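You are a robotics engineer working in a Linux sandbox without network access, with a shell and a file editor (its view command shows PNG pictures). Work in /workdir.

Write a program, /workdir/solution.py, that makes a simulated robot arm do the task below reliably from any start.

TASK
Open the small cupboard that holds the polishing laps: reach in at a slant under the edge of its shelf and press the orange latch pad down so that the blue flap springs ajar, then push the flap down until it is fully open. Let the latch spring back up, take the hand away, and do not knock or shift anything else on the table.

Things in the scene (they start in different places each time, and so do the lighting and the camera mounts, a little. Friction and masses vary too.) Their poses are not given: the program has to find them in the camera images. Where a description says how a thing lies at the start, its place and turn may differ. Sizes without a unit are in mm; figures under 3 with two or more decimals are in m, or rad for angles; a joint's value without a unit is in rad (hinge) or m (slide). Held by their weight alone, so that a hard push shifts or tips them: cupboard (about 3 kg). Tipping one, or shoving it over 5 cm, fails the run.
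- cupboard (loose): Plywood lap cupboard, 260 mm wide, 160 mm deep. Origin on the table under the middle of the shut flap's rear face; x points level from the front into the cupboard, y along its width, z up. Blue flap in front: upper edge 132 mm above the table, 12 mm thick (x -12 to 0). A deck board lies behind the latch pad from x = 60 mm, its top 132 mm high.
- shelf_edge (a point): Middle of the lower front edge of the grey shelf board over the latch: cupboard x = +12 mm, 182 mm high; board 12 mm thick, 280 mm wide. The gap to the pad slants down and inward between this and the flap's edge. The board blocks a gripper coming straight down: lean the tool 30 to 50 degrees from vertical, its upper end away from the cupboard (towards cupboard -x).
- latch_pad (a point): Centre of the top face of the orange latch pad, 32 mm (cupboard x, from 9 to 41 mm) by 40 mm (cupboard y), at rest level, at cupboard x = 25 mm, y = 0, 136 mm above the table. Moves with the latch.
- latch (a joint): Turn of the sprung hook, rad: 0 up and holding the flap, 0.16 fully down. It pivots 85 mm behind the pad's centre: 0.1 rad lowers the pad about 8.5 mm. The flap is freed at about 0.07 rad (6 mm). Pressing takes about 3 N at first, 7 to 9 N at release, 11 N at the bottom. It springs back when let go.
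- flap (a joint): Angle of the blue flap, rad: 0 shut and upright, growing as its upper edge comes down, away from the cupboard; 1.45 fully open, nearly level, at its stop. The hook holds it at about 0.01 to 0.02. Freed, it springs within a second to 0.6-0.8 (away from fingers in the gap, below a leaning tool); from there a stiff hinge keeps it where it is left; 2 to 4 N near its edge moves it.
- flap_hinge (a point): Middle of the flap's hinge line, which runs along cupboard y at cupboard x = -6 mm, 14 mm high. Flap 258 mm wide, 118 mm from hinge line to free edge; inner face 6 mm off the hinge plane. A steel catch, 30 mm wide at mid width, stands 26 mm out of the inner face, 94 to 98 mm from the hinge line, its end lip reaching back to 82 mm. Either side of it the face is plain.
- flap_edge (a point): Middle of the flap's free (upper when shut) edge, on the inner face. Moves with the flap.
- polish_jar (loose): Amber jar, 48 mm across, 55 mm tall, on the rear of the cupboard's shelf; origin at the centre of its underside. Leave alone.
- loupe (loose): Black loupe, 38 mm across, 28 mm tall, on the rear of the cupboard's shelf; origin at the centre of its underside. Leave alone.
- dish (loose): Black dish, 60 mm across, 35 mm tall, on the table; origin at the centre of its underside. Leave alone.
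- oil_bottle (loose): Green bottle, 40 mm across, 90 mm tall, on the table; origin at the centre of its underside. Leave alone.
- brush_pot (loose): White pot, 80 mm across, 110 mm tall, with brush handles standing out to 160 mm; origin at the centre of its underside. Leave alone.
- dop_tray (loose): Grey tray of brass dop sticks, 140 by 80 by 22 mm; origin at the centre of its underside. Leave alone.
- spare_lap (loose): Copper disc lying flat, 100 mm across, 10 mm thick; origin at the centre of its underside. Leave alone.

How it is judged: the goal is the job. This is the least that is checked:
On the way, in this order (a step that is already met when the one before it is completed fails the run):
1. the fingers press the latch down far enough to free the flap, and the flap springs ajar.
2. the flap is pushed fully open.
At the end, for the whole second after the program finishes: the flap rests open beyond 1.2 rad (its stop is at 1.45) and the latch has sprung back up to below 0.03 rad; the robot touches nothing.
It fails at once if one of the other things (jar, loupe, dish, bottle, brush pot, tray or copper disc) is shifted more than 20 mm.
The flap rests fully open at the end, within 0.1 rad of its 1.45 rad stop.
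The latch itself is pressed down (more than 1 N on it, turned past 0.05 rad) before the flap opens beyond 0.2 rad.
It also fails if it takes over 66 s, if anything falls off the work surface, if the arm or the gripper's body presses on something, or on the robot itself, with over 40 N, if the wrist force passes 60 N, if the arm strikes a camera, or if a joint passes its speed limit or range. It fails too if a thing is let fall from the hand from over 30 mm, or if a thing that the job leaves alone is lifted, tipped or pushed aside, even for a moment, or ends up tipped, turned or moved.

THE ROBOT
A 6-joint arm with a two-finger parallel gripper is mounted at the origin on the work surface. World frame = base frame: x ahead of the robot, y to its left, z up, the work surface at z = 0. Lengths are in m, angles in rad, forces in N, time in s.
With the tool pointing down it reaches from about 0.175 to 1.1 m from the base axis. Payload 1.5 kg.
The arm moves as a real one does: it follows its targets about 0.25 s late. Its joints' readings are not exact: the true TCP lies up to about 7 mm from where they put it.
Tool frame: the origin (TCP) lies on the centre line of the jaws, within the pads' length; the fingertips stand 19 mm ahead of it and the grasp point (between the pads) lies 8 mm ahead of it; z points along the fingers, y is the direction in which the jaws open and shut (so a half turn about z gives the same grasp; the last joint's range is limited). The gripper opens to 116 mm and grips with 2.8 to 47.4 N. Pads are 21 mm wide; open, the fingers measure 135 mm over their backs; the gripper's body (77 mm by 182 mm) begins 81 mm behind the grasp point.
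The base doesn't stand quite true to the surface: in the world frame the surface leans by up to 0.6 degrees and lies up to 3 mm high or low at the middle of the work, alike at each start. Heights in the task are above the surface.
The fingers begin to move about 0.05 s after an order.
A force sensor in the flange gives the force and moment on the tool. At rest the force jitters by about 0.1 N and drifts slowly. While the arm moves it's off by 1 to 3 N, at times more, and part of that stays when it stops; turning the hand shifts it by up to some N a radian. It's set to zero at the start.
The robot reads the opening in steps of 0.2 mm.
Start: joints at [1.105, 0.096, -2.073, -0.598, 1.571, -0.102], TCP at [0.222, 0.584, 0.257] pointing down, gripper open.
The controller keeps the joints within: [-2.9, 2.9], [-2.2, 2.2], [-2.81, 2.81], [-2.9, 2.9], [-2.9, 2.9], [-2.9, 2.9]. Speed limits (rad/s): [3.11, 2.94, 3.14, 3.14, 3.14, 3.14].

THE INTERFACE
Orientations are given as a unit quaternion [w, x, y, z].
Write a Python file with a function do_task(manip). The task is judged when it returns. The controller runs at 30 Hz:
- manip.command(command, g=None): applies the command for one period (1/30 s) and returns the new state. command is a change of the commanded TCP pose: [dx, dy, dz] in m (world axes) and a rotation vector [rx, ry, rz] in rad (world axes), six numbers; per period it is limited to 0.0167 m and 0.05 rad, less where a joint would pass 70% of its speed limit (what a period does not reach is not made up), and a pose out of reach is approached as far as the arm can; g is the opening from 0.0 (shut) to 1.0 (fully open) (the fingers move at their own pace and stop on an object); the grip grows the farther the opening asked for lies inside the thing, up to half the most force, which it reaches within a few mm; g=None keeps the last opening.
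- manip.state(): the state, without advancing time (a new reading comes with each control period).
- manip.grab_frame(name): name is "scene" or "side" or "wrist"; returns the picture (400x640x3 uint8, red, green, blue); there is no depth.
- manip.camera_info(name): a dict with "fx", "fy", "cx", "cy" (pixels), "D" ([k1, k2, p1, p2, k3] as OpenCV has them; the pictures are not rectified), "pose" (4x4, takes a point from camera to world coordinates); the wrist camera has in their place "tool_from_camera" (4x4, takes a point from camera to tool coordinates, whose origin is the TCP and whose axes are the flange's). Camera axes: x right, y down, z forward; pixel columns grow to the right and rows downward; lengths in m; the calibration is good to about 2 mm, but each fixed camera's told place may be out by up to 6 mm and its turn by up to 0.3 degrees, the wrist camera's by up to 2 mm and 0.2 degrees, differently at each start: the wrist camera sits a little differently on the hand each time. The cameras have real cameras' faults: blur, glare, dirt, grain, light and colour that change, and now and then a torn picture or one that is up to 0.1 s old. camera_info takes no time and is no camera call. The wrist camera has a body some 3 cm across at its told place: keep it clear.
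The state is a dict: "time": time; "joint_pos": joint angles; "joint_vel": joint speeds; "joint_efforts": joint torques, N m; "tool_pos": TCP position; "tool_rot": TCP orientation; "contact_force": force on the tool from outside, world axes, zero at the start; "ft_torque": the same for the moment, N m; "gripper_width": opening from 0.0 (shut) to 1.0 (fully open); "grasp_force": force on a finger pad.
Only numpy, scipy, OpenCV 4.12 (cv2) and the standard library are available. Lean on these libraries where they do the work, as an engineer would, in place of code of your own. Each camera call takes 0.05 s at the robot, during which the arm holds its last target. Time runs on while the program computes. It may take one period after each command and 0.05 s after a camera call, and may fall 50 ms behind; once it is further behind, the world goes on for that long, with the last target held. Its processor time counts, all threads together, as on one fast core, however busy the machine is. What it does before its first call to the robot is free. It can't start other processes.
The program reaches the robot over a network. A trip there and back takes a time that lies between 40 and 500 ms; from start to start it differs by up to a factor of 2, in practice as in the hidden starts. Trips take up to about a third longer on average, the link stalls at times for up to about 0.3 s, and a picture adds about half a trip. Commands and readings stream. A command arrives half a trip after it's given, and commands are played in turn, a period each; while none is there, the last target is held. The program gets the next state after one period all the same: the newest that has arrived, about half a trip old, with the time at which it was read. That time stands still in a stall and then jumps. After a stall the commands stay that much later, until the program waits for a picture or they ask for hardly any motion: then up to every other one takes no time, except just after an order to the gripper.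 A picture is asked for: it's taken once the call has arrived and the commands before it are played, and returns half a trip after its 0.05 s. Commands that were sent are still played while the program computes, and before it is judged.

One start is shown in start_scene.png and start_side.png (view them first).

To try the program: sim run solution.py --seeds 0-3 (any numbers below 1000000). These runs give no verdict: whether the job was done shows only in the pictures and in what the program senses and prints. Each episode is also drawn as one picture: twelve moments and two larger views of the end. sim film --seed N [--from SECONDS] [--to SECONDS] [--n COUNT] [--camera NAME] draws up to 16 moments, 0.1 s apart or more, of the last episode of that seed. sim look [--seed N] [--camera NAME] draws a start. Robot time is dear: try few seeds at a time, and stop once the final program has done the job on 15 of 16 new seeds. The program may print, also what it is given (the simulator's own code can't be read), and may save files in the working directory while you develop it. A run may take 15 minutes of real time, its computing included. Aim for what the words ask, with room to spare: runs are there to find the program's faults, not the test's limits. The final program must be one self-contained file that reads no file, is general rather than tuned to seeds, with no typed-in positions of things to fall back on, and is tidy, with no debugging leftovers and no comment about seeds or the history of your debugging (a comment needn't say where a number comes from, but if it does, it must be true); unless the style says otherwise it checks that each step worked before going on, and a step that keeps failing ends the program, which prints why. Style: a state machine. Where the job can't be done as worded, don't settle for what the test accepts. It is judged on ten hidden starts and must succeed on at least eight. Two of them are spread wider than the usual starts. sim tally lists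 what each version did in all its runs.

View /workdir/start_scene.png

View /workdir/start_side.png

```bash
cd /workdir; ls -la; sim --help; sim run --help; sim look --help; sim film --help; nproc; python3 -V
```

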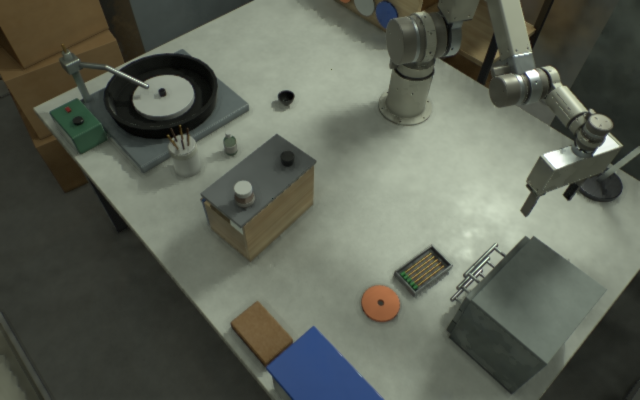

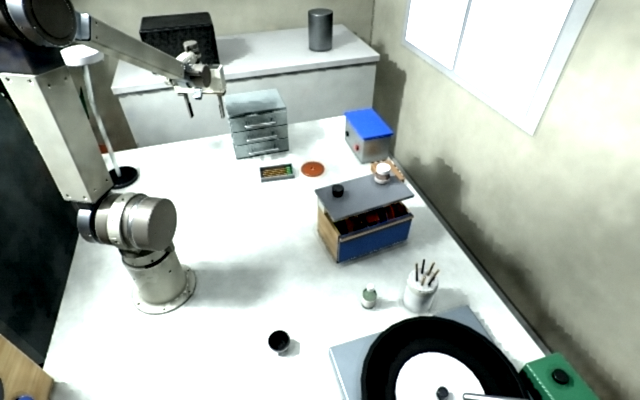

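```text
total 532
drwxr-xr-x  3 agent agent   4096 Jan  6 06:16 .
drwxr-xr-x 23 root  root    4096 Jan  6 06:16 ..
drwxr-xr-x  2 agent agent   4096 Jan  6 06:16 pics
-rw-r--r--  1 agent agent 262678 Jan  1  1970 start_scene.png
-rw-r--r--  1 agent agent 262347 Jan  1  1970 start_side.png
usage: sim [-h] {run,look,film,tally} ...

positional arguments:
  {run,look,film,tally}

options:
  -h, --help            show this help message and exit
usage: sim run [-h] [--seeds SEEDS] [--film] program

positional arguments:
  program

options:
  -h, --help     show this help message and exit
  --seeds SEEDS
  --film
usage: sim look [-h] [--seed SEED] [--camera CAMERA]

options:
  -h, --help       show this help message and exit
  --seed SEED
  --camera CAMERA
usage: sim film [-h] [--seed SEED] [--from START] [--to STOP] [--n N]
                [--camera CAMERA]

options:
  -h, --help       show this help message and exit
  --seed SEED
  --from START
  --to STOP
  --n N
  --camera CAMERA
4
Python 3.13.15
```

```bash
cd /workdir; for s in 0 1 2 3 4 5; do sim look --seed $s; done; sim look --seed 0 --camera wrist; ls pics; sim tally
```

```text
picture: /workdir/pics/look_1.png
picture: /workdir/pics/look_2.png
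picture: /workdir/pics/look_3.png
picture: /workdir/pics/look_4.png
picture: /workdir/pics/look_5.png
picture: /workdir/pics/look_6.png
picture: /workdir/pics/look_7.png
look_1.png
look_2.png
look_3.png
look_4.png
look_5.png
look_6.png
look_7.png
no runs yet
```

```bash
cd /workdir; python3 -c "
import cv2,numpy as np
I=[cv2.imread(f'pics/look_{i}.png') for i in range(1,8)]
print([i.shape for i in I])
cv2.imwrite('m.png',np.vstack([np.hstack(I[0:2]),np.hstack(I[2:4]),np.hstack(I[4:6])]))
"
```

View /workdir/m.png

View /workdir/pics/look_7.png

```text
[(400, 640, 3), (400, 640, 3), (400, 640, 3), (400, 640, 3), (400, 640, 3), (400, 640, 3), (400, 640, 3)]
```

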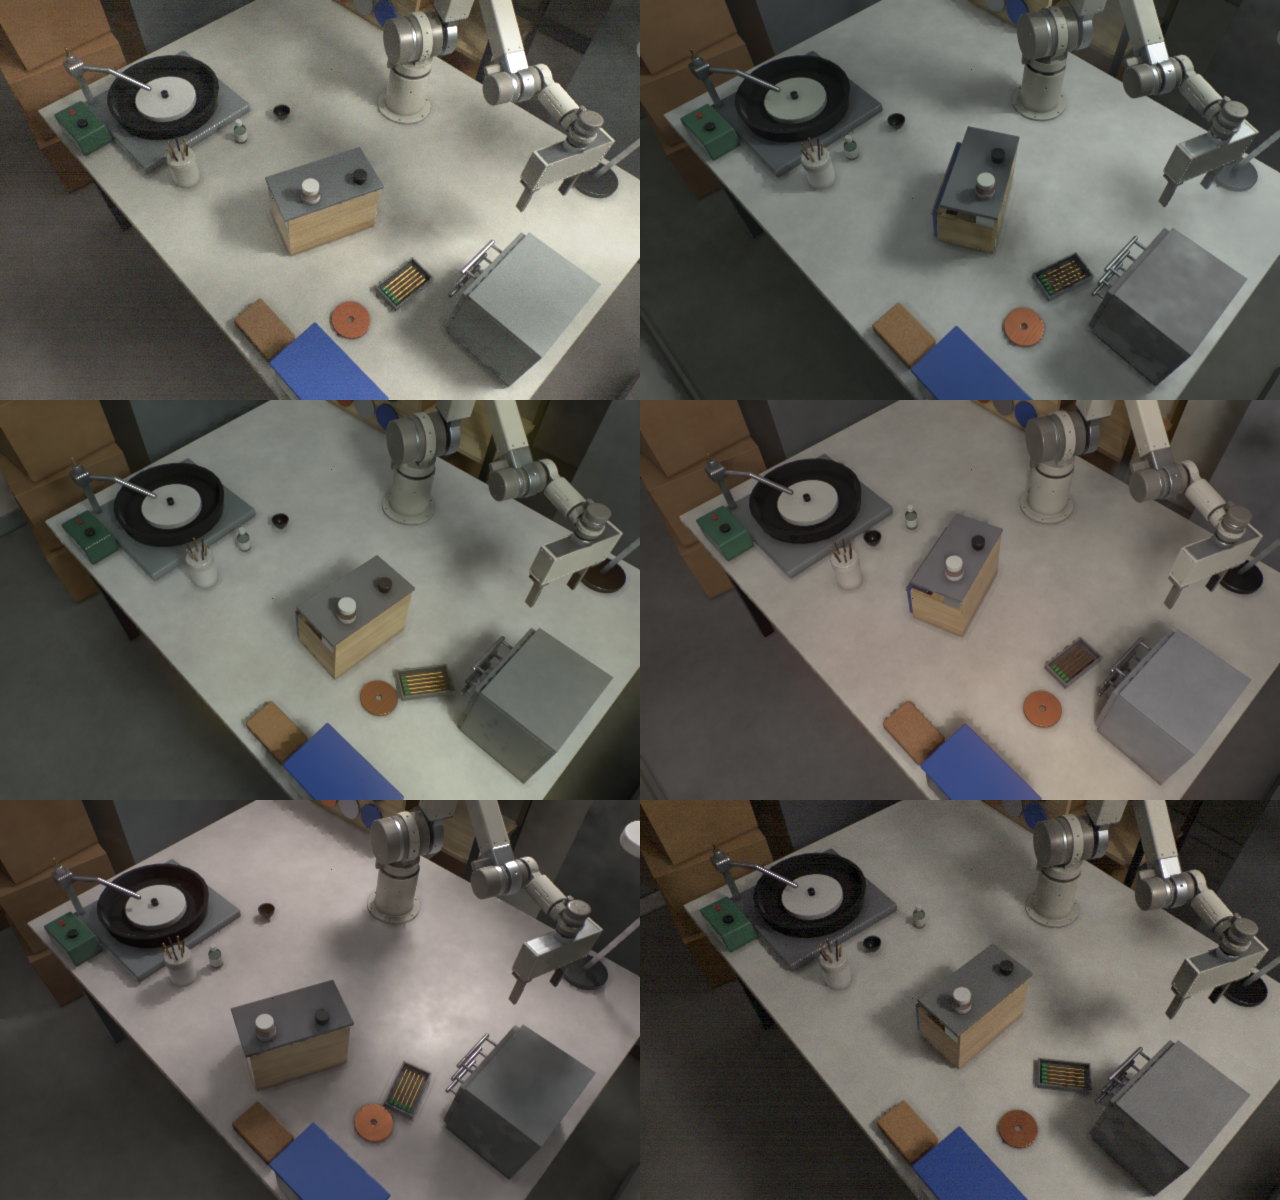

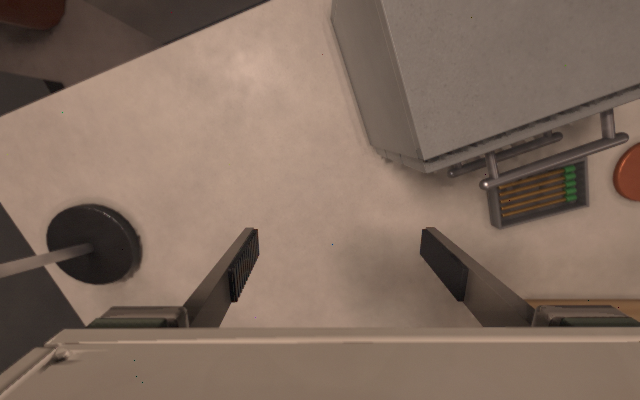

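```bash
cd /workdir; for s in 0 1 2 3 4 5 6 7 8 9 10 11; do sim look --seed $s --camera side; done >/dev/null; python3 -c "
import cv2,numpy as np
I=[cv2.imread(f'pics/look_{i}.png') for i in range(8,20)]
I=[cv2.resize(i[130:330,240:500],None,fx=2,fy=2,interpolation=cv2.INTER_CUBIC) for i in I]
cv2.imwrite('m.png',np.vstack([np.hstack(I[k:k+3]) for k in (0,3,6,9)]))
"
mkdir -p d; cat > probe.py <<'E'
import numpy as np, cv2, pickle
def do_task(m):
    np.set_printoptions(precision=4,suppress=True)
    print(m.state())
    for n in ("scene","side","wrist"):
        print(n,m.camera_info(n))
        f=m.grab_frame(n); print(m.state()['time'])
    pickle.dump({n:m.camera_info(n) for n in ("scene","side","wrist")},open('d/cams.pkl','wb'))
E
sim run probe.py --seeds 0
```

View /workdir/m.png

```text
seed 0: ran (2.19 s)
  peaks (forces smoothed over 0.04 s; joint_speed as a share of its limit): {'wrist_N': 0.02, 'joint_speed': 0.0}
  printed:
    {'time': 0.0, 'joint_pos': array([ 1.1045,  0.096 , -2.0738, -0.5975,  1.5708, -0.1025]), 'joint_vel': array([ 0.0007, -0.0003, -0.001 , -0.0005, -0.0008,  0.0003]), 'joint_efforts': array([  0.0043, -28.3128,  16.4733,  -2.3846,  -0.0043,   0.0042]), 'tool_pos': array([0.2222, 0.5837, 0.2567]), 'tool_rot': array([ 0.0004,  0.8234,  0.5675, -0.0007]), 'contact_force': array([0., 0., 0.]), 'ft_torque': array([-0.0001, -0.0009,  0.0005]), 'grasp_force': 0.0, 'gripper_width': 1.0006033442509914}
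    scene {'fx': 505.0, 'fy': 504.4333333333334, 'cx': 312.5444444444445, 'cy': 185.77777777777777, 'D': array([0., 0., 0., 0., 0.]), 'pose': array([[-0.7305,  0.5445, -0.4121,  1.111 ],
           [ 0.6829,  0.5877, -0.434 ,  0.7239],
           [ 0.0059, -0.5985, -0.8011,  1.2551],
           [ 0.    ,  0.    ,  0.    ,  1.    ]])}
    0.2167
    side {'fx': 366.26666666666665, 'fy': 366.26666666666665, 'cx': 319.5, 'cy': 199.5, 'D': array([-0.05,  0.06,  0.  ,  0.  ,  0.  ]), 'pose': array([[ 0.9566, -0.1832,  0.2268,  0.2719],
           [-0.2915, -0.6191,  0.7292, -0.7905],
           [ 0.0068, -0.7637, -0.6456,  0.9145],
           [ 0.    ,  0.    ,  0.    ,  1.    ]])}
    0.525
    wrist {'fx': 268.5133333333333, 'fy': 268.5133333333333, 'cx': 319.5, 'cy': 199.5, 'D': array([0., 0., 0., 0., 0.]), 'tool_from_camera': array([[-0.0002, -0.9659, -0.259 ,  0.0782],
           [ 1.    , -0.0002,  0.0001, -0.0138],
           [-0.0002, -0.259 ,  0.9659, -0.1595],
           [ 0.    ,  0.    ,  0.    ,  1.    ]])}
    0.8083
1 run
```

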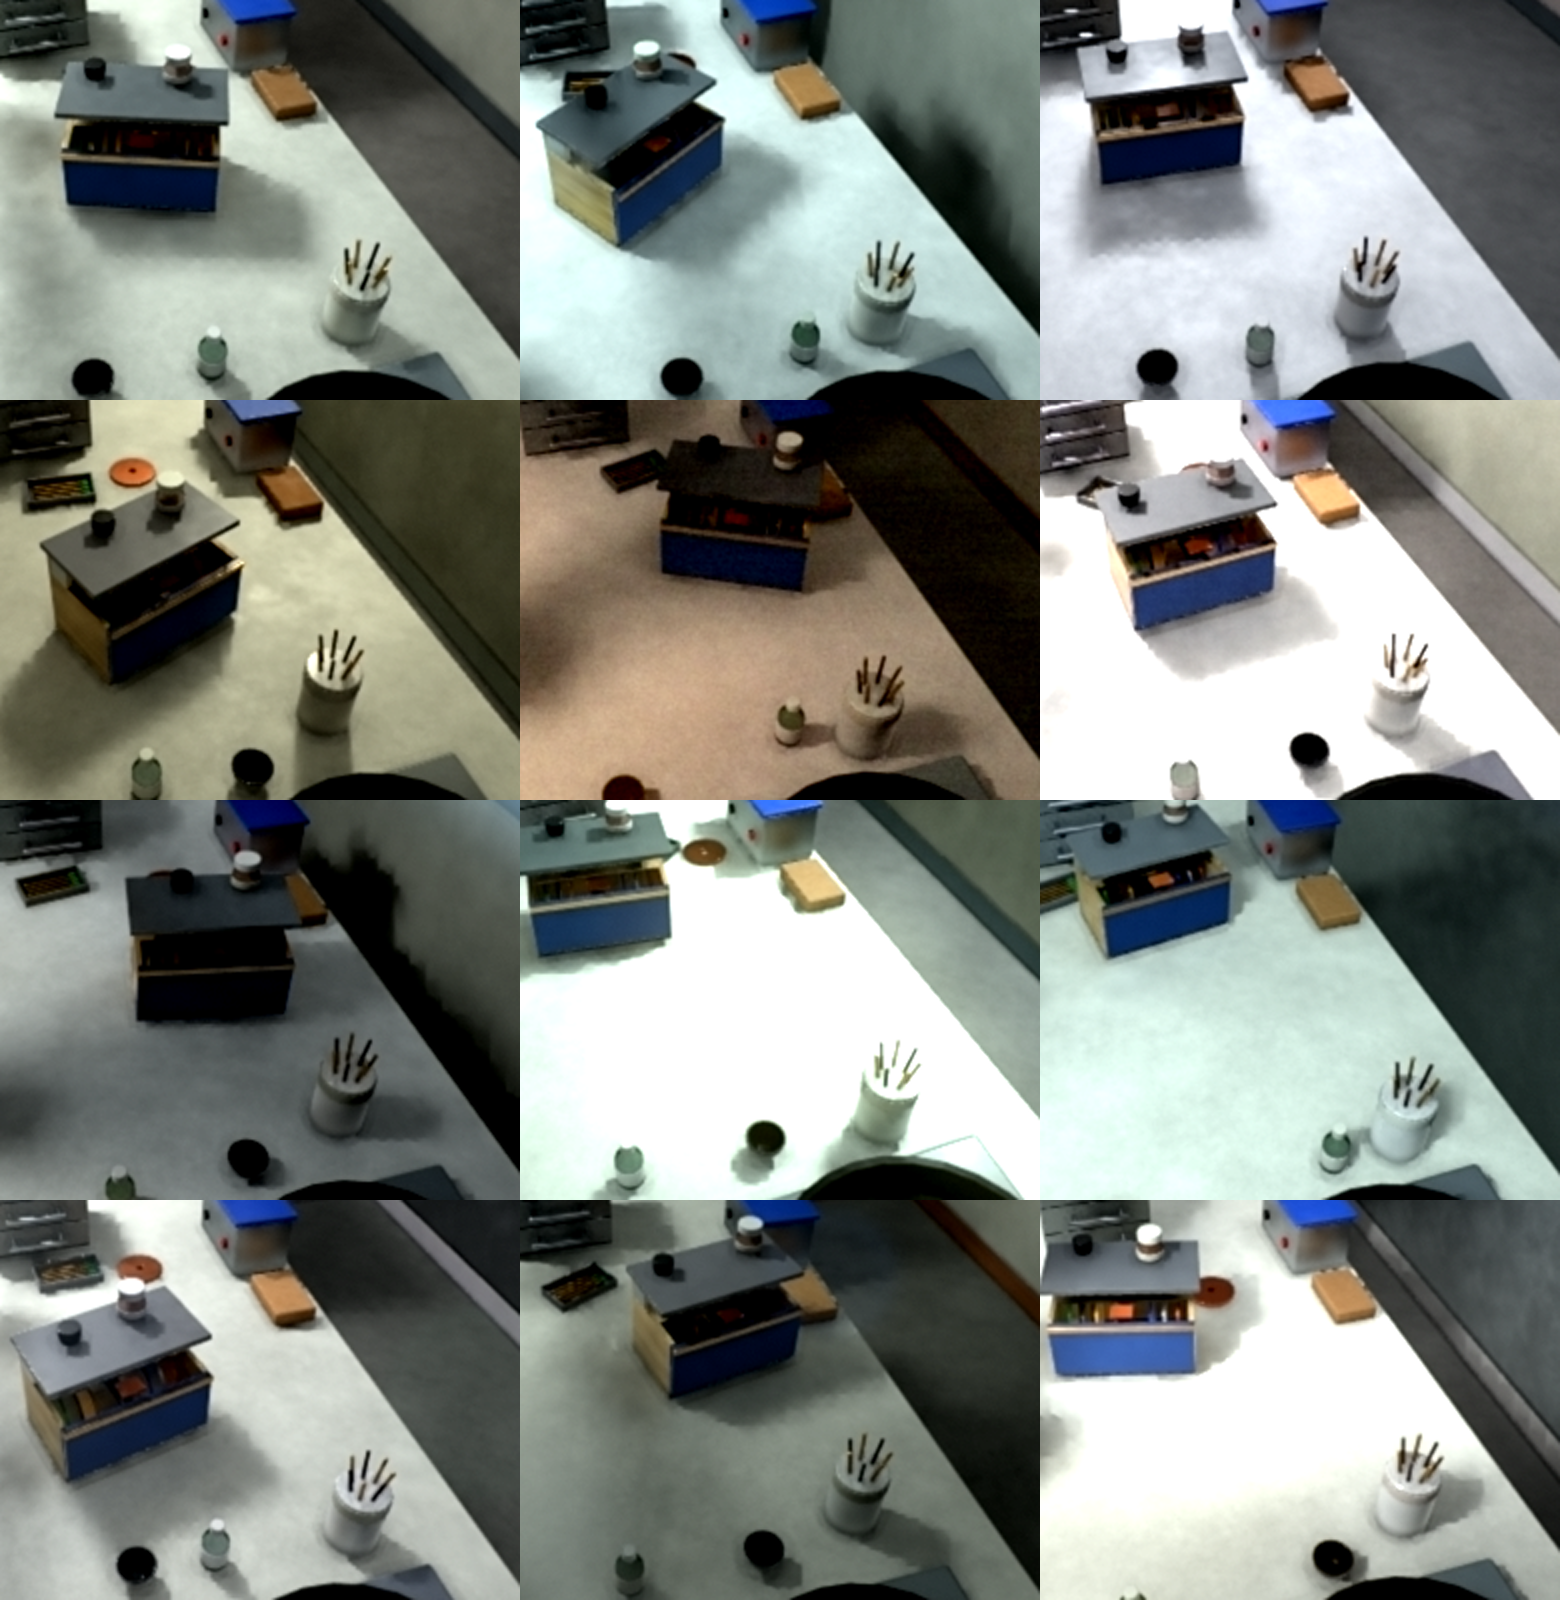

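```bash
cd /workdir; cat > probe.py <<'E'
import numpy as np, cv2, pickle, glob
def do_task(m):
    k=len(glob.glob('d/fix_*.pkl'))
    d={}
    for n in ("scene","side"):
        d[n]=(m.camera_info(n),[m.grab_frame(n) for _ in range(2)])
    print(k,m.state()['time'])
    pickle.dump(d,open('d/fix_%d_%d.pkl'%(k,int(d['side'][0]['pose'][0,3]*1e6)),'wb'))
E
sim run probe.py --seeds 0-11 | grep -v peaks; ls d pics
```

```text
seed 0: ran (2.49 s)
  printed:
    0 1.1083
seed 1: ran (2.28 s)
  printed:
    0 0.9167
seed 2: ran (2.33 s)
  printed:
    0 0.9667
seed 3: ran (2.33 s)
  printed:
    0 0.9583
seed 4: ran (2.1 s)
  printed:
    4 0.75
seed 5: ran (2.16 s)
  printed:
    4 0.8083
seed 6: ran (2.47 s)
  printed:
    4 1.0917
seed 7: ran (2.05 s)
  printed:
    4 0.7083
seed 8: ran (2.29 s)
  printed:
    8 0.925
seed 9: ran (2.13 s)
  printed:
    8 0.725
seed 10: ran (2.27 s)
  printed:
    8 0.9083
seed 11: ran (2.08 s)
  printed:
    8 0.7333
12 run
d:
cams.pkl
fix_0_251454.pkl
fix_0_267763.pkl
fix_0_271480.pkl
fix_0_271908.pkl
fix_4_253475.pkl
fix_4_254508.pkl
fix_4_272065.pkl
fix_4_287120.pkl
fix_8_278671.pkl
fix_8_285030.pkl
fix_8_286520.pkl
fix_8_288989.pkl

pics:
look_1.png
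look_10.png
look_11.png
look_12.png
look_13.png
look_14.png
look_15.png
look_16.png
look_17.png
look_18.png
look_19.png
look_2.png
look_3.png
look_4.png
look_5.png
look_6.png
look_7.png
look_8.png
look_9.png
```

```bash
cd /workdir; cat > v.py <<'E'
import cv2,numpy as np,pickle
d=pickle.load(open('d/fix_0_271908.pkl','rb'))
a=d['scene'][1][0][130:270,250:400]; b=d['side'][1][0][130:270,250:400]
cv2.imwrite('m.png',cv2.resize(np.hstack([a,b])[:,:,::-1],None,fx=6,fy=6,interpolation=cv2.INTER_CUBIC))
E
python3 v.py
```

View /workdir/m.png

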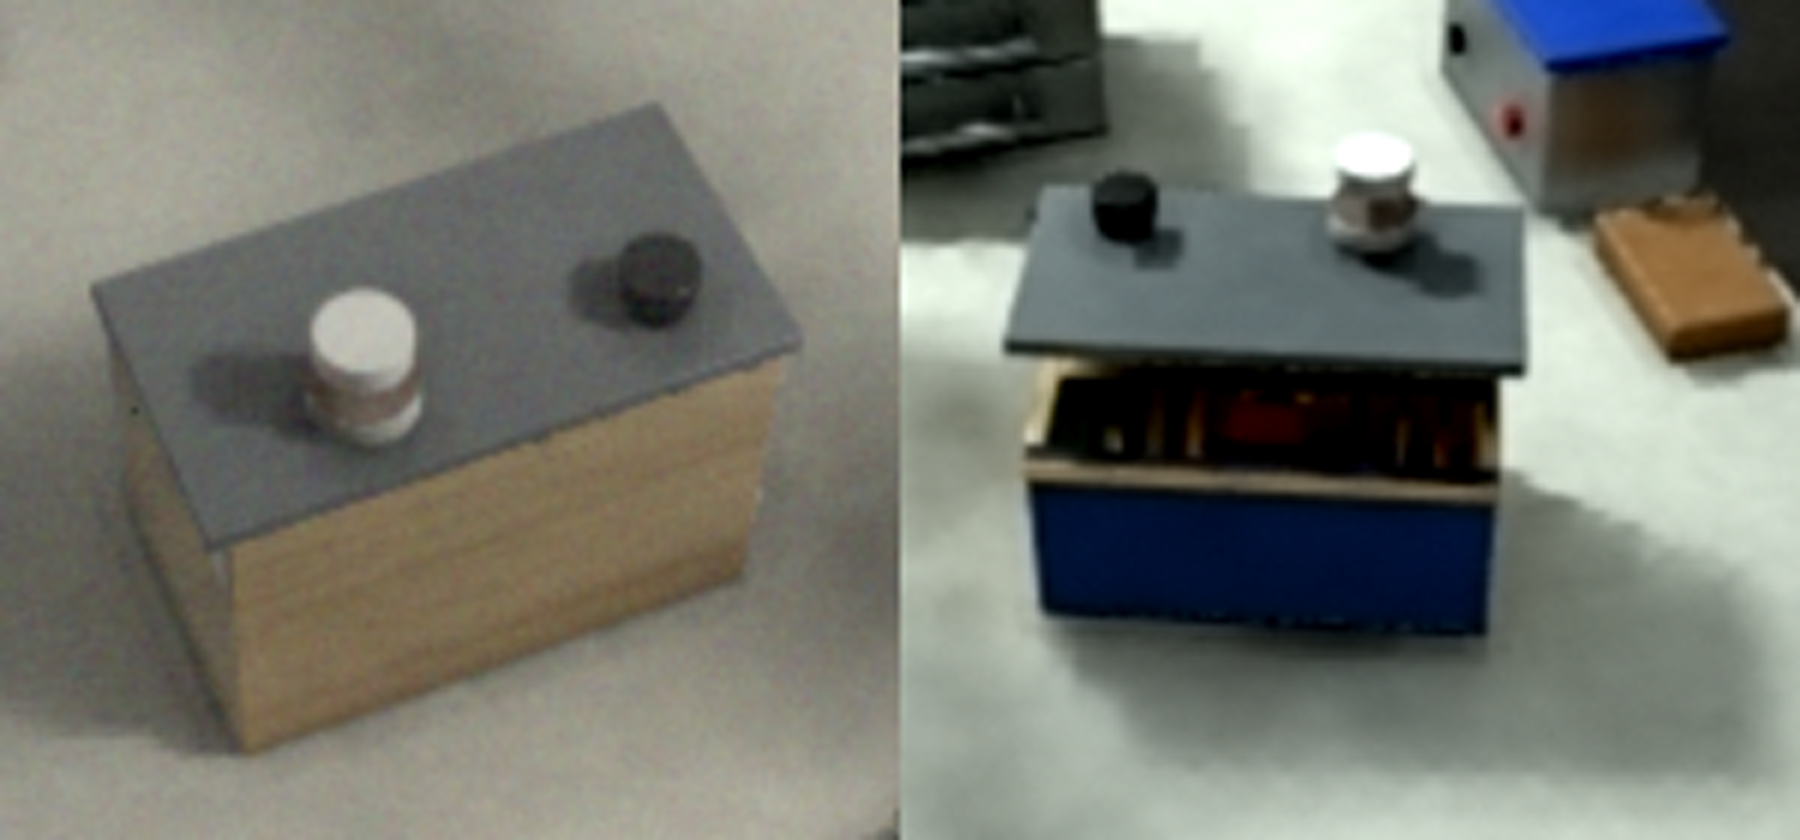

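```bash
cd /workdir; cat > v.py <<'E'
import cv2,numpy as np,pickle
np.set_printoptions(precision=4,suppress=True)
d=pickle.load(open('d/fix_0_271908.pkl','rb'))
def bp(n,u,v,z):
    c=d[n][0]; u=((u%900)+.5)/6-.5+250; v=(v+.5)/6-.5+130
    K=np.array([[c['fx'],0,c['cx']],[0,c['fy'],c['cy']],[0,0,1]])
    r=c['pose'][:3,:3]@np.append(cv2.undistortPoints(np.array([[[u,v]]]),K,c['D'])[0,0],1)
    o=c['pose'][:3,3]; return o+r*(z-o[2])/r[2]
S=[bp('scene',*p,.194) for p in [(93,288),(655,102),(802,338),(208,543)]]
print(np.array(S),[np.linalg.norm(S[i]-S[i-1]) for i in range(4)])
ey=(S[1]-S[0]);ey/=np.linalg.norm(ey);ex=np.cross(ey,[0,0,1]);R=np.c_[ex,ey,[0,0,1]];o=(S[0]+S[1])/2-.012*ex;o[2]=0
print(o,np.degrees(np.arctan2(ex[1],ex[0])))
f=lambda p:R.T@(p-o)
print([f(s) for s in S])
print([f(bp('scene',*p,0)) for p in [(247,755),(742,577)]])
print([f(bp('side',*p,.194)) for p in [(1006,340),(1526,360),(1524,210),(1042,186)]])
print([f(bp('side',*p,.008)) for p in [(1042,610),(1487,633)]])
print([f(bp('side',*p,.132)) for p in [(1027,452),(1027,462),(1027,480),(1500,485),(1500,503),(1265,422)]])
E
python3 v.py
```

```text
[[0.639  0.0436 0.194 ]
 [0.3775 0.1369 0.194 ]
 [0.4293 0.2755 0.194 ]
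 [0.69   0.1792 0.194 ]] [np.float64(0.144871834994825), np.float64(0.27758961537185284), np.float64(0.14803657099787634), np.float64(0.27789452903901285)]
[0.5042 0.0789 0.    ] 70.37180485728902
[array([ 0.012 , -0.1388,  0.194 ]), array([0.012 , 0.1388, 0.194 ]), array([0.16  , 0.1366, 0.194 ]), array([ 0.1569, -0.1413,  0.194 ])]
[array([ 0.1544, -0.1288,  0.    ]), array([0.1584, 0.1302, 0.    ])]
[array([0.0107, 0.1308, 0.194 ]), array([ 0.0089, -0.1444,  0.194 ]), array([ 0.147 , -0.1467,  0.194 ]), array([0.1556, 0.1325, 0.194 ])]
[array([-0.0052,  0.1233,  0.008 ]), array([-0.0099, -0.1341,  0.008 ])]
[array([-0.0081,  0.1217,  0.132 ]), array([-0.0162,  0.1205,  0.132 ]), array([-0.0307,  0.1183,  0.132 ]), array([-0.0209, -0.134 ,  0.132 ]), array([-0.0352, -0.1337,  0.132 ]), array([ 0.0241, -0.0054,  0.132 ])]
```

```bash
cd /workdir; cat > vis.py <<'E'
import cv2
import numpy as np
from scipy import ndimage, optimize
from scipy.spatial.transform import Rotation

SHELF_X, SHELF_HALF, SHELF_Z = (0.012, 0.160), 0.140, (0.182, 0.194)
BODY_DEPTH, BODY_HALF = 0.160, 0.130
HINGE = np.array([-0.006, 0.0, 0.014])
FLAP_LENGTH, FLAP_HALF, FLAP_FACE, FLAP_SHUT = 0.118, 0.129, 0.006, 0.015

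def transform(rotation, position):
    T = np.eye(4)
    T[:3, :3], T[:3, 3] = rotation.as_matrix(), position
    return T

def apply(T, points):
    return points @ T[:3, :3].T + T[:3, 3]

def level_pose(x, y, z, yaw):
    return transform(Rotation.from_euler("z", yaw), [x, y, z])

class View:
    def __init__(self, image, info, pose):
        self.rgb = image
        self.info, self.pose = info, pose
        self.log = np.log(cv2.GaussianBlur(image.astype(np.float32), (0, 0), 0.7) + 12.0)
    def project(self, points):
        c = self.info
        p = apply(np.linalg.inv(self.pose), points)
        q = p[..., :2] / np.maximum(p[..., 2:], 0.02)
        r2 = np.minimum((q ** 2).sum(-1, keepdims=True), 2.0)
        q = q * (1 + r2 * (c["D"][0] + r2 * (c["D"][1] + r2 * c["D"][4])))
        return q * [c["fx"], c["fy"]] + [c["cx"], c["cy"]]
    def sample(self, pixels):
        return cv2.remap(self.log, pixels.astype(np.float32), None, cv2.INTER_LINEAR, borderMode=cv2.BORDER_REPLICATE)

def shelf_candidates(views, count=8):
    cell, n = 0.004, 300
    axis = (np.arange(n) - n / 2) * cell
    grid = np.stack([*np.meshgrid(axis + 0.55, axis), np.full((n, n), SHELF_Z[1])], -1)
    maps = [v.sample(v.project(grid)) for v in views]
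    depth, width = round((SHELF_X[1] - SHELF_X[0]) / cell), round(2 * SHELF_HALF / cell)
    found = []
    for deg in range(0, 180, 3):
        M = cv2.getRotationMatrix2D((n / 2, n / 2), deg, 1)
        total = 0
        for m in maps:
            t = cv2.warpAffine(m, M, (n, n), borderMode=cv2.BORDER_REPLICATE)
            for dx, size, shift, ax in ((1, (1, width), depth, 1), (0, (depth, 1), width, 0)):
                g = cv2.Sobel(t, -1, dx, 1 - dx, scale=1 / 4)
                g = cv2.blur(g, (1, 7) if dx else (7, 1))
                g = cv2.sqrt(cv2.transform(g * g, np.ones((1, 3))))
                g = cv2.dilate(cv2.blur(g / (g + 0.2), size), np.ones((3, 3)))
                total = total + np.roll(g, shift // 2, ax) + np.roll(g, -(shift // 2), ax)
        _, best, _, at = cv2.minMaxLoc(total)
        u, v = cv2.invertAffineTransform(M) @ [*at, 1]
        found.append((best / 8, (u - n / 2) * cell + 0.55, (v - n / 2) * cell, np.radians(deg)))
    found.sort(reverse=True)
    keep=[]
    for f in found:
        if all(np.hypot(f[1]-k[1],f[2]-k[2])>.03 or abs(np.sin(f[3]-k[3]))>.2 for k in keep): keep.append(f)
    return keep[:count]
E
cat > t.py <<'E'
from vis import *
import glob,pickle,time
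np.set_printoptions(precision=3,suppress=True)
for f in sorted(glob.glob('d/fix*')):
    d=pickle.load(open(f,'rb'))
    V=[View(d[n][1][0],d[n][0],d[n][0]['pose']) for n in ('scene','side')]
    t=time.process_time();c=shelf_candidates(V);print(f,round(time.process_time()-t,2),np.array(c[:3]).ravel())
E
python3 t.py
```

```text
d/fix_0_251454.pkl 0.6 [ 0.629  0.495  0.065  1.937  0.545  0.654 -0.564  0.     0.538  0.799
 -0.569  0.105]
d/fix_0_267763.pkl 0.57 [ 0.647  0.531  0.243  1.466  0.578  0.658 -0.544  0.     0.515  0.598
 -0.571  1.78 ]
d/fix_0_271480.pkl 0.56 [ 0.655  0.484  0.17   2.094  0.549  0.649 -0.562  3.089  0.539  0.796
 -0.556  0.157]
d/fix_0_271908.pkl 0.6 [ 0.635  0.538  0.159  1.204  0.569  0.646 -0.564  0.     0.521  0.56
 -0.556  3.037]
d/fix_4_253475.pkl 0.64 [ 0.598  0.431  0.358  1.466  0.52   0.83  -0.524  1.571  0.514  0.582
 -0.558  1.728]
d/fix_4_254508.pkl 0.65 [ 0.621  0.534  0.172  1.571  0.546  0.65  -0.552  0.     0.534  0.63
 -0.474  0.209]
d/fix_4_272065.pkl 0.66 [ 0.718  0.631  0.129  1.414  0.567  0.654 -0.443  2.775  0.552  0.66
 -0.563  0.052]
d/fix_4_287120.pkl 0.63 [ 0.688  0.657  0.183  1.1    0.555  0.654 -0.56   0.     0.533  0.647
 -0.445  2.566]
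d/fix_8_278671.pkl 0.61 [ 0.684  0.418  0.28   1.309  0.534  0.658 -0.552  0.     0.529  0.686
 -0.352  1.571]
d/fix_8_285030.pkl 0.62 [ 0.622  0.462  0.08   1.833  0.578  0.651 -0.547  0.052  0.498  0.665
 -0.487  1.518]
d/fix_8_286520.pkl 0.52 [ 0.568  0.649 -0.551  0.157  0.55   0.657 -0.562  3.089  0.544  0.525
  0.365  1.728]
d/fix_8_288989.pkl 0.52 [ 0.65   0.646  0.221  1.78   0.515  0.682 -0.34   1.571  0.515  0.654
 -0.544  0.   ]
```

```bash
cd /workdir; cat >> vis.py <<'E'

def flap_frame(angle):
    return transform(Rotation.from_euler("y", -angle), HINGE)

def box_edges(lo, hi):
    corners = np.array(np.meshgrid(*zip(lo, hi), indexing="ij")).reshape(3, 8).T
    return np.array([(corners[i], corners[i | b]) for b in (1, 2, 4) for i in range(8) if not i & b])

SHELF = np.array([[SHELF_X[0], -SHELF_HALF, SHELF_Z[0]], [SHELF_X[1], SHELF_HALF, SHELF_Z[1]]])
BODY = np.array([[0, -BODY_HALF, 0], [BODY_DEPTH, BODY_HALF, 0.132]])
FLAP = np.array([[-FLAP_FACE, -FLAP_HALF, 0], [FLAP_FACE, FLAP_HALF, FLAP_LENGTH]])

def pieces(edges, length=0.035):
    out = []
    for a, b in edges:
        n = int(np.linalg.norm(b - a) / length)
        p = np.linspace(a, b, n + 1)
        out += zip(p[:-1], p[1:])
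    return np.array(out)

def hidden(points, eye, box):
    lo, hi = box[0] + 0.0005, box[1] - 0.0005
    ray = eye - points + 1e-9
    t0, t1 = (lo - points) / ray, (hi - points) / ray
    enter, leave = np.minimum(t0, t1).max(-1), np.maximum(t0, t1).min(-1)
    return (enter < leave) & (leave > 0)

be=box_edges(*BODY)
be=be[(be[:,:,2].min(1)==0)&(be[:,:,0].max(1)>0)]
CARCASS = pieces(np.concatenate([box_edges(*SHELF), be]))
FLAPE = pieces(box_edges(*FLAP))
def visible(view, pose, angle=FLAP_SHUT):
    F = flap_frame(angle)
    P = np.concatenate([CARCASS, apply(F, FLAPE)])
    eye = apply(np.linalg.inv(pose), view.pose[:3, 3])
    mid = P.mean(1); Fi = np.linalg.inv(F)
    ok = ~(hidden(mid, eye, SHELF) | hidden(mid, eye, BODY) | hidden(apply(Fi, mid), apply(Fi, eye), FLAP))
    px = view.project(apply(pose, P))
    ok &= ((px > 3) & (px < [637, 397])).all((1, 2))
    return P[ok]

def profiles(view, world, reach):
    px = view.project(world)
    along = px[:, 1] - px[:, 0]
    normal = along[:, ::-1] * [1, -1] / np.linalg.norm(along, axis=1, keepdims=True)
    offsets = np.arange(-reach - 1, reach + 1.1, 0.5)
    pts = (px[:, None, None, 0] + np.linspace(0.1, 0.9, 8)[:, None, None] * along[:, None, None]
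           + offsets[:, None] * normal[:, None, None])
    s = view.sample(pts.reshape(-1, len(offsets), 2)).reshape(len(px), 8, -1, 3).mean(1)
    return px.mean(1), normal, offsets[2:-2], np.linalg.norm(s[:, 4:] - s[:, :-4], axis=-1)

def fit(views, p, reaches):
    p = np.array(p, float)
    for reach in reaches:
        obs = []
        for v in views:
            P = visible(v, level_pose(*p))
            mid, normal, off, g = profiles(v, apply(level_pose(*p), P), reach)
            peak = (g == ndimage.maximum_filter1d(g, 3, axis=1)); peak[:, [0, -1]] = False
            strength = g / (g + 0.15)
            k = (strength * peak * np.exp(-0.5 * (off / reach) ** 2)).argmax(1)
            w = (strength * peak)[np.arange(len(k)), k]
            obs.append((v, P, mid + off[k, None] * normal, normal, w))
        def residual(q, weighted=True):
            T = level_pose(*q)
            return np.concatenate([((v.project(apply(T, P)).mean(1) - at) * n).sum(1) * (w if weighted else 1) for v, P, at, n, w in obs])
        p = optimize.least_squares(residual, p, loss="cauchy", f_scale=reach / 6, x_scale=[1,1,1,7], max_nfev=6).x
    r = residual(p, False); w = np.concatenate([o[4] for o in obs])
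    return p, np.mean(w * np.exp(-0.5 * (r / 1.2) ** 2))

def draw(v, pose, s=3, angle=FLAP_SHUT):
    im = cv2.resize((255*(v.rgb/255.)**.6).astype(np.uint8)[:, :, ::-1], None, fx=s, fy=s, interpolation=cv2.INTER_CUBIC)
    for a, b in v.project(apply(pose, visible(v, pose, angle))):
        a,b=a*.75+b*.25,a*.25+b*.75
        cv2.line(im, tuple(np.int32((a + .5) * s)), tuple(np.int32((b + .5) * s)), (0, 255, 0), 1)
    return im

def coarse(V):
    res=[]
    for s,x,y,a in shelf_candidates(V,6):
        for yaw in (a,a+np.pi):
            m=np.mean(SHELF_X)
            res.append(fit(V,[x-m*np.cos(yaw),y-m*np.sin(yaw),0,yaw],(4,3)))
    res.sort(key=lambda r:-r[1])
    return res
E
cat > t.py <<'E'
from vis import *
import glob,pickle,time
np.set_printoptions(precision=3,suppress=True)
ims=[]
for f in sorted(glob.glob('d/fix*')):
    d=pickle.load(open(f,'rb'))
    V=[View(d[n][1][0],d[n][0],d[n][0]['pose']) for n in ('scene','side')]
    t=time.process_time();c=coarse(V);print(f,round(time.process_time()-t,2),*[(r[0],round(float(r[1]),2)) for r in c[:3]])
    T=level_pose(*c[0][0])
    for v in V:
        u,w=np.int32(v.project(apply(T,np.array([.07,0,.11]))))
        ims.append(draw(v,T,2)[2*w-130:2*w+130,2*u-150:2*u+150])
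cv2.imwrite('m.png',np.vstack([np.hstack(ims[k:k+6]) for k in range(0,24,6)]))
E
python3 t.py
```

View /workdir/m.png

```text
d/fix_0_251454.pkl 0.73 (array([ 0.526, -0.016, -0.006,  1.933]), 0.56) (array([ 0.466,  0.144, -0.005,  5.071]), 0.42) (array([ 0.567, -0.57 ,  0.001,  0.057]), 0.27)
d/fix_0_267763.pkl 0.87 (array([ 0.525,  0.158, -0.003,  1.475]), 0.57) (array([ 0.543,  0.326, -0.004,  4.611]), 0.42) (array([ 0.563, -0.551,  0.004,  0.62 ]), 0.27)
d/fix_0_271480.pkl 0.96 (array([ 0.52 ,  0.094, -0.009,  2.096]), 0.65) (array([ 0.435,  0.243, -0.009,  5.234]), 0.44) (array([ 0.683, -0.454,  0.002,  0.319]), 0.24)
d/fix_0_271908.pkl 0.99 (array([ 0.505,  0.076, -0.001,  1.21 ]), 0.56) (array([ 0.567,  0.235, -0.002,  4.351]), 0.45) (array([ 0.733, -0.567,  0.005,  3.16 ]), 0.31)
d/fix_4_253475.pkl 0.96 (array([ 0.422,  0.272, -0.003,  1.451]), 0.59) (array([ 0.443,  0.443, -0.004,  4.594]), 0.44) (array([ 0.795, -0.464,  0.01 ,  0.003]), 0.29)
d/fix_4_254508.pkl 0.87 (array([0.539, 0.085, 0.002, 1.606]), 0.56) (array([ 0.532,  0.254, -0.002,  4.752]), 0.41) (array([ 0.738, -0.547,  0.004,  3.181]), 0.33)
d/fix_4_272065.pkl 0.92 (array([ 0.619,  0.041, -0.001,  1.398]), 0.55) (array([ 0.649,  0.211, -0.   ,  4.543]), 0.45) (array([ 0.748, -0.555, -0.001,  3.229]), 0.27)
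d/fix_4_287120.pkl 0.92 (array([ 0.622,  0.108, -0.003,  1.123]), 0.63) (array([ 0.695,  0.26 , -0.007,  4.259]), 0.55) (array([ 0.72 , -0.49 ,  0.001,  2.572]), 0.28)
d/fix_8_278671.pkl 0.87 (array([0.399, 0.2  , 0.002, 1.332]), 0.58) (array([ 0.438,  0.363, -0.003,  4.472]), 0.47) (array([ 0.688, -0.305, -0.003,  4.675]), 0.28)
d/fix_8_285030.pkl 0.76 (array([ 0.484, -0.005, -0.005,  1.812]), 0.58) (array([ 0.442,  0.162, -0.006,  4.96 ]), 0.42) (array([ 0.596, -0.641, -0.004,  1.657]), 0.31)
d/fix_8_286520.pkl 0.9 (array([ 0.535,  0.284, -0.009,  1.727]), 0.56) (array([ 0.51 ,  0.451, -0.012,  4.859]), 0.48) (array([ 0.883, -0.513,  0.006,  3.49 ]), 0.26)
d/fix_8_288989.pkl 0.84 (array([0.664, 0.132, 0.   , 1.76 ]), 0.54) (array([0.632, 0.301, 0.   , 4.913]), 0.42) (array([ 0.835, -0.426, -0.006,  3.146]), 0.3)
```

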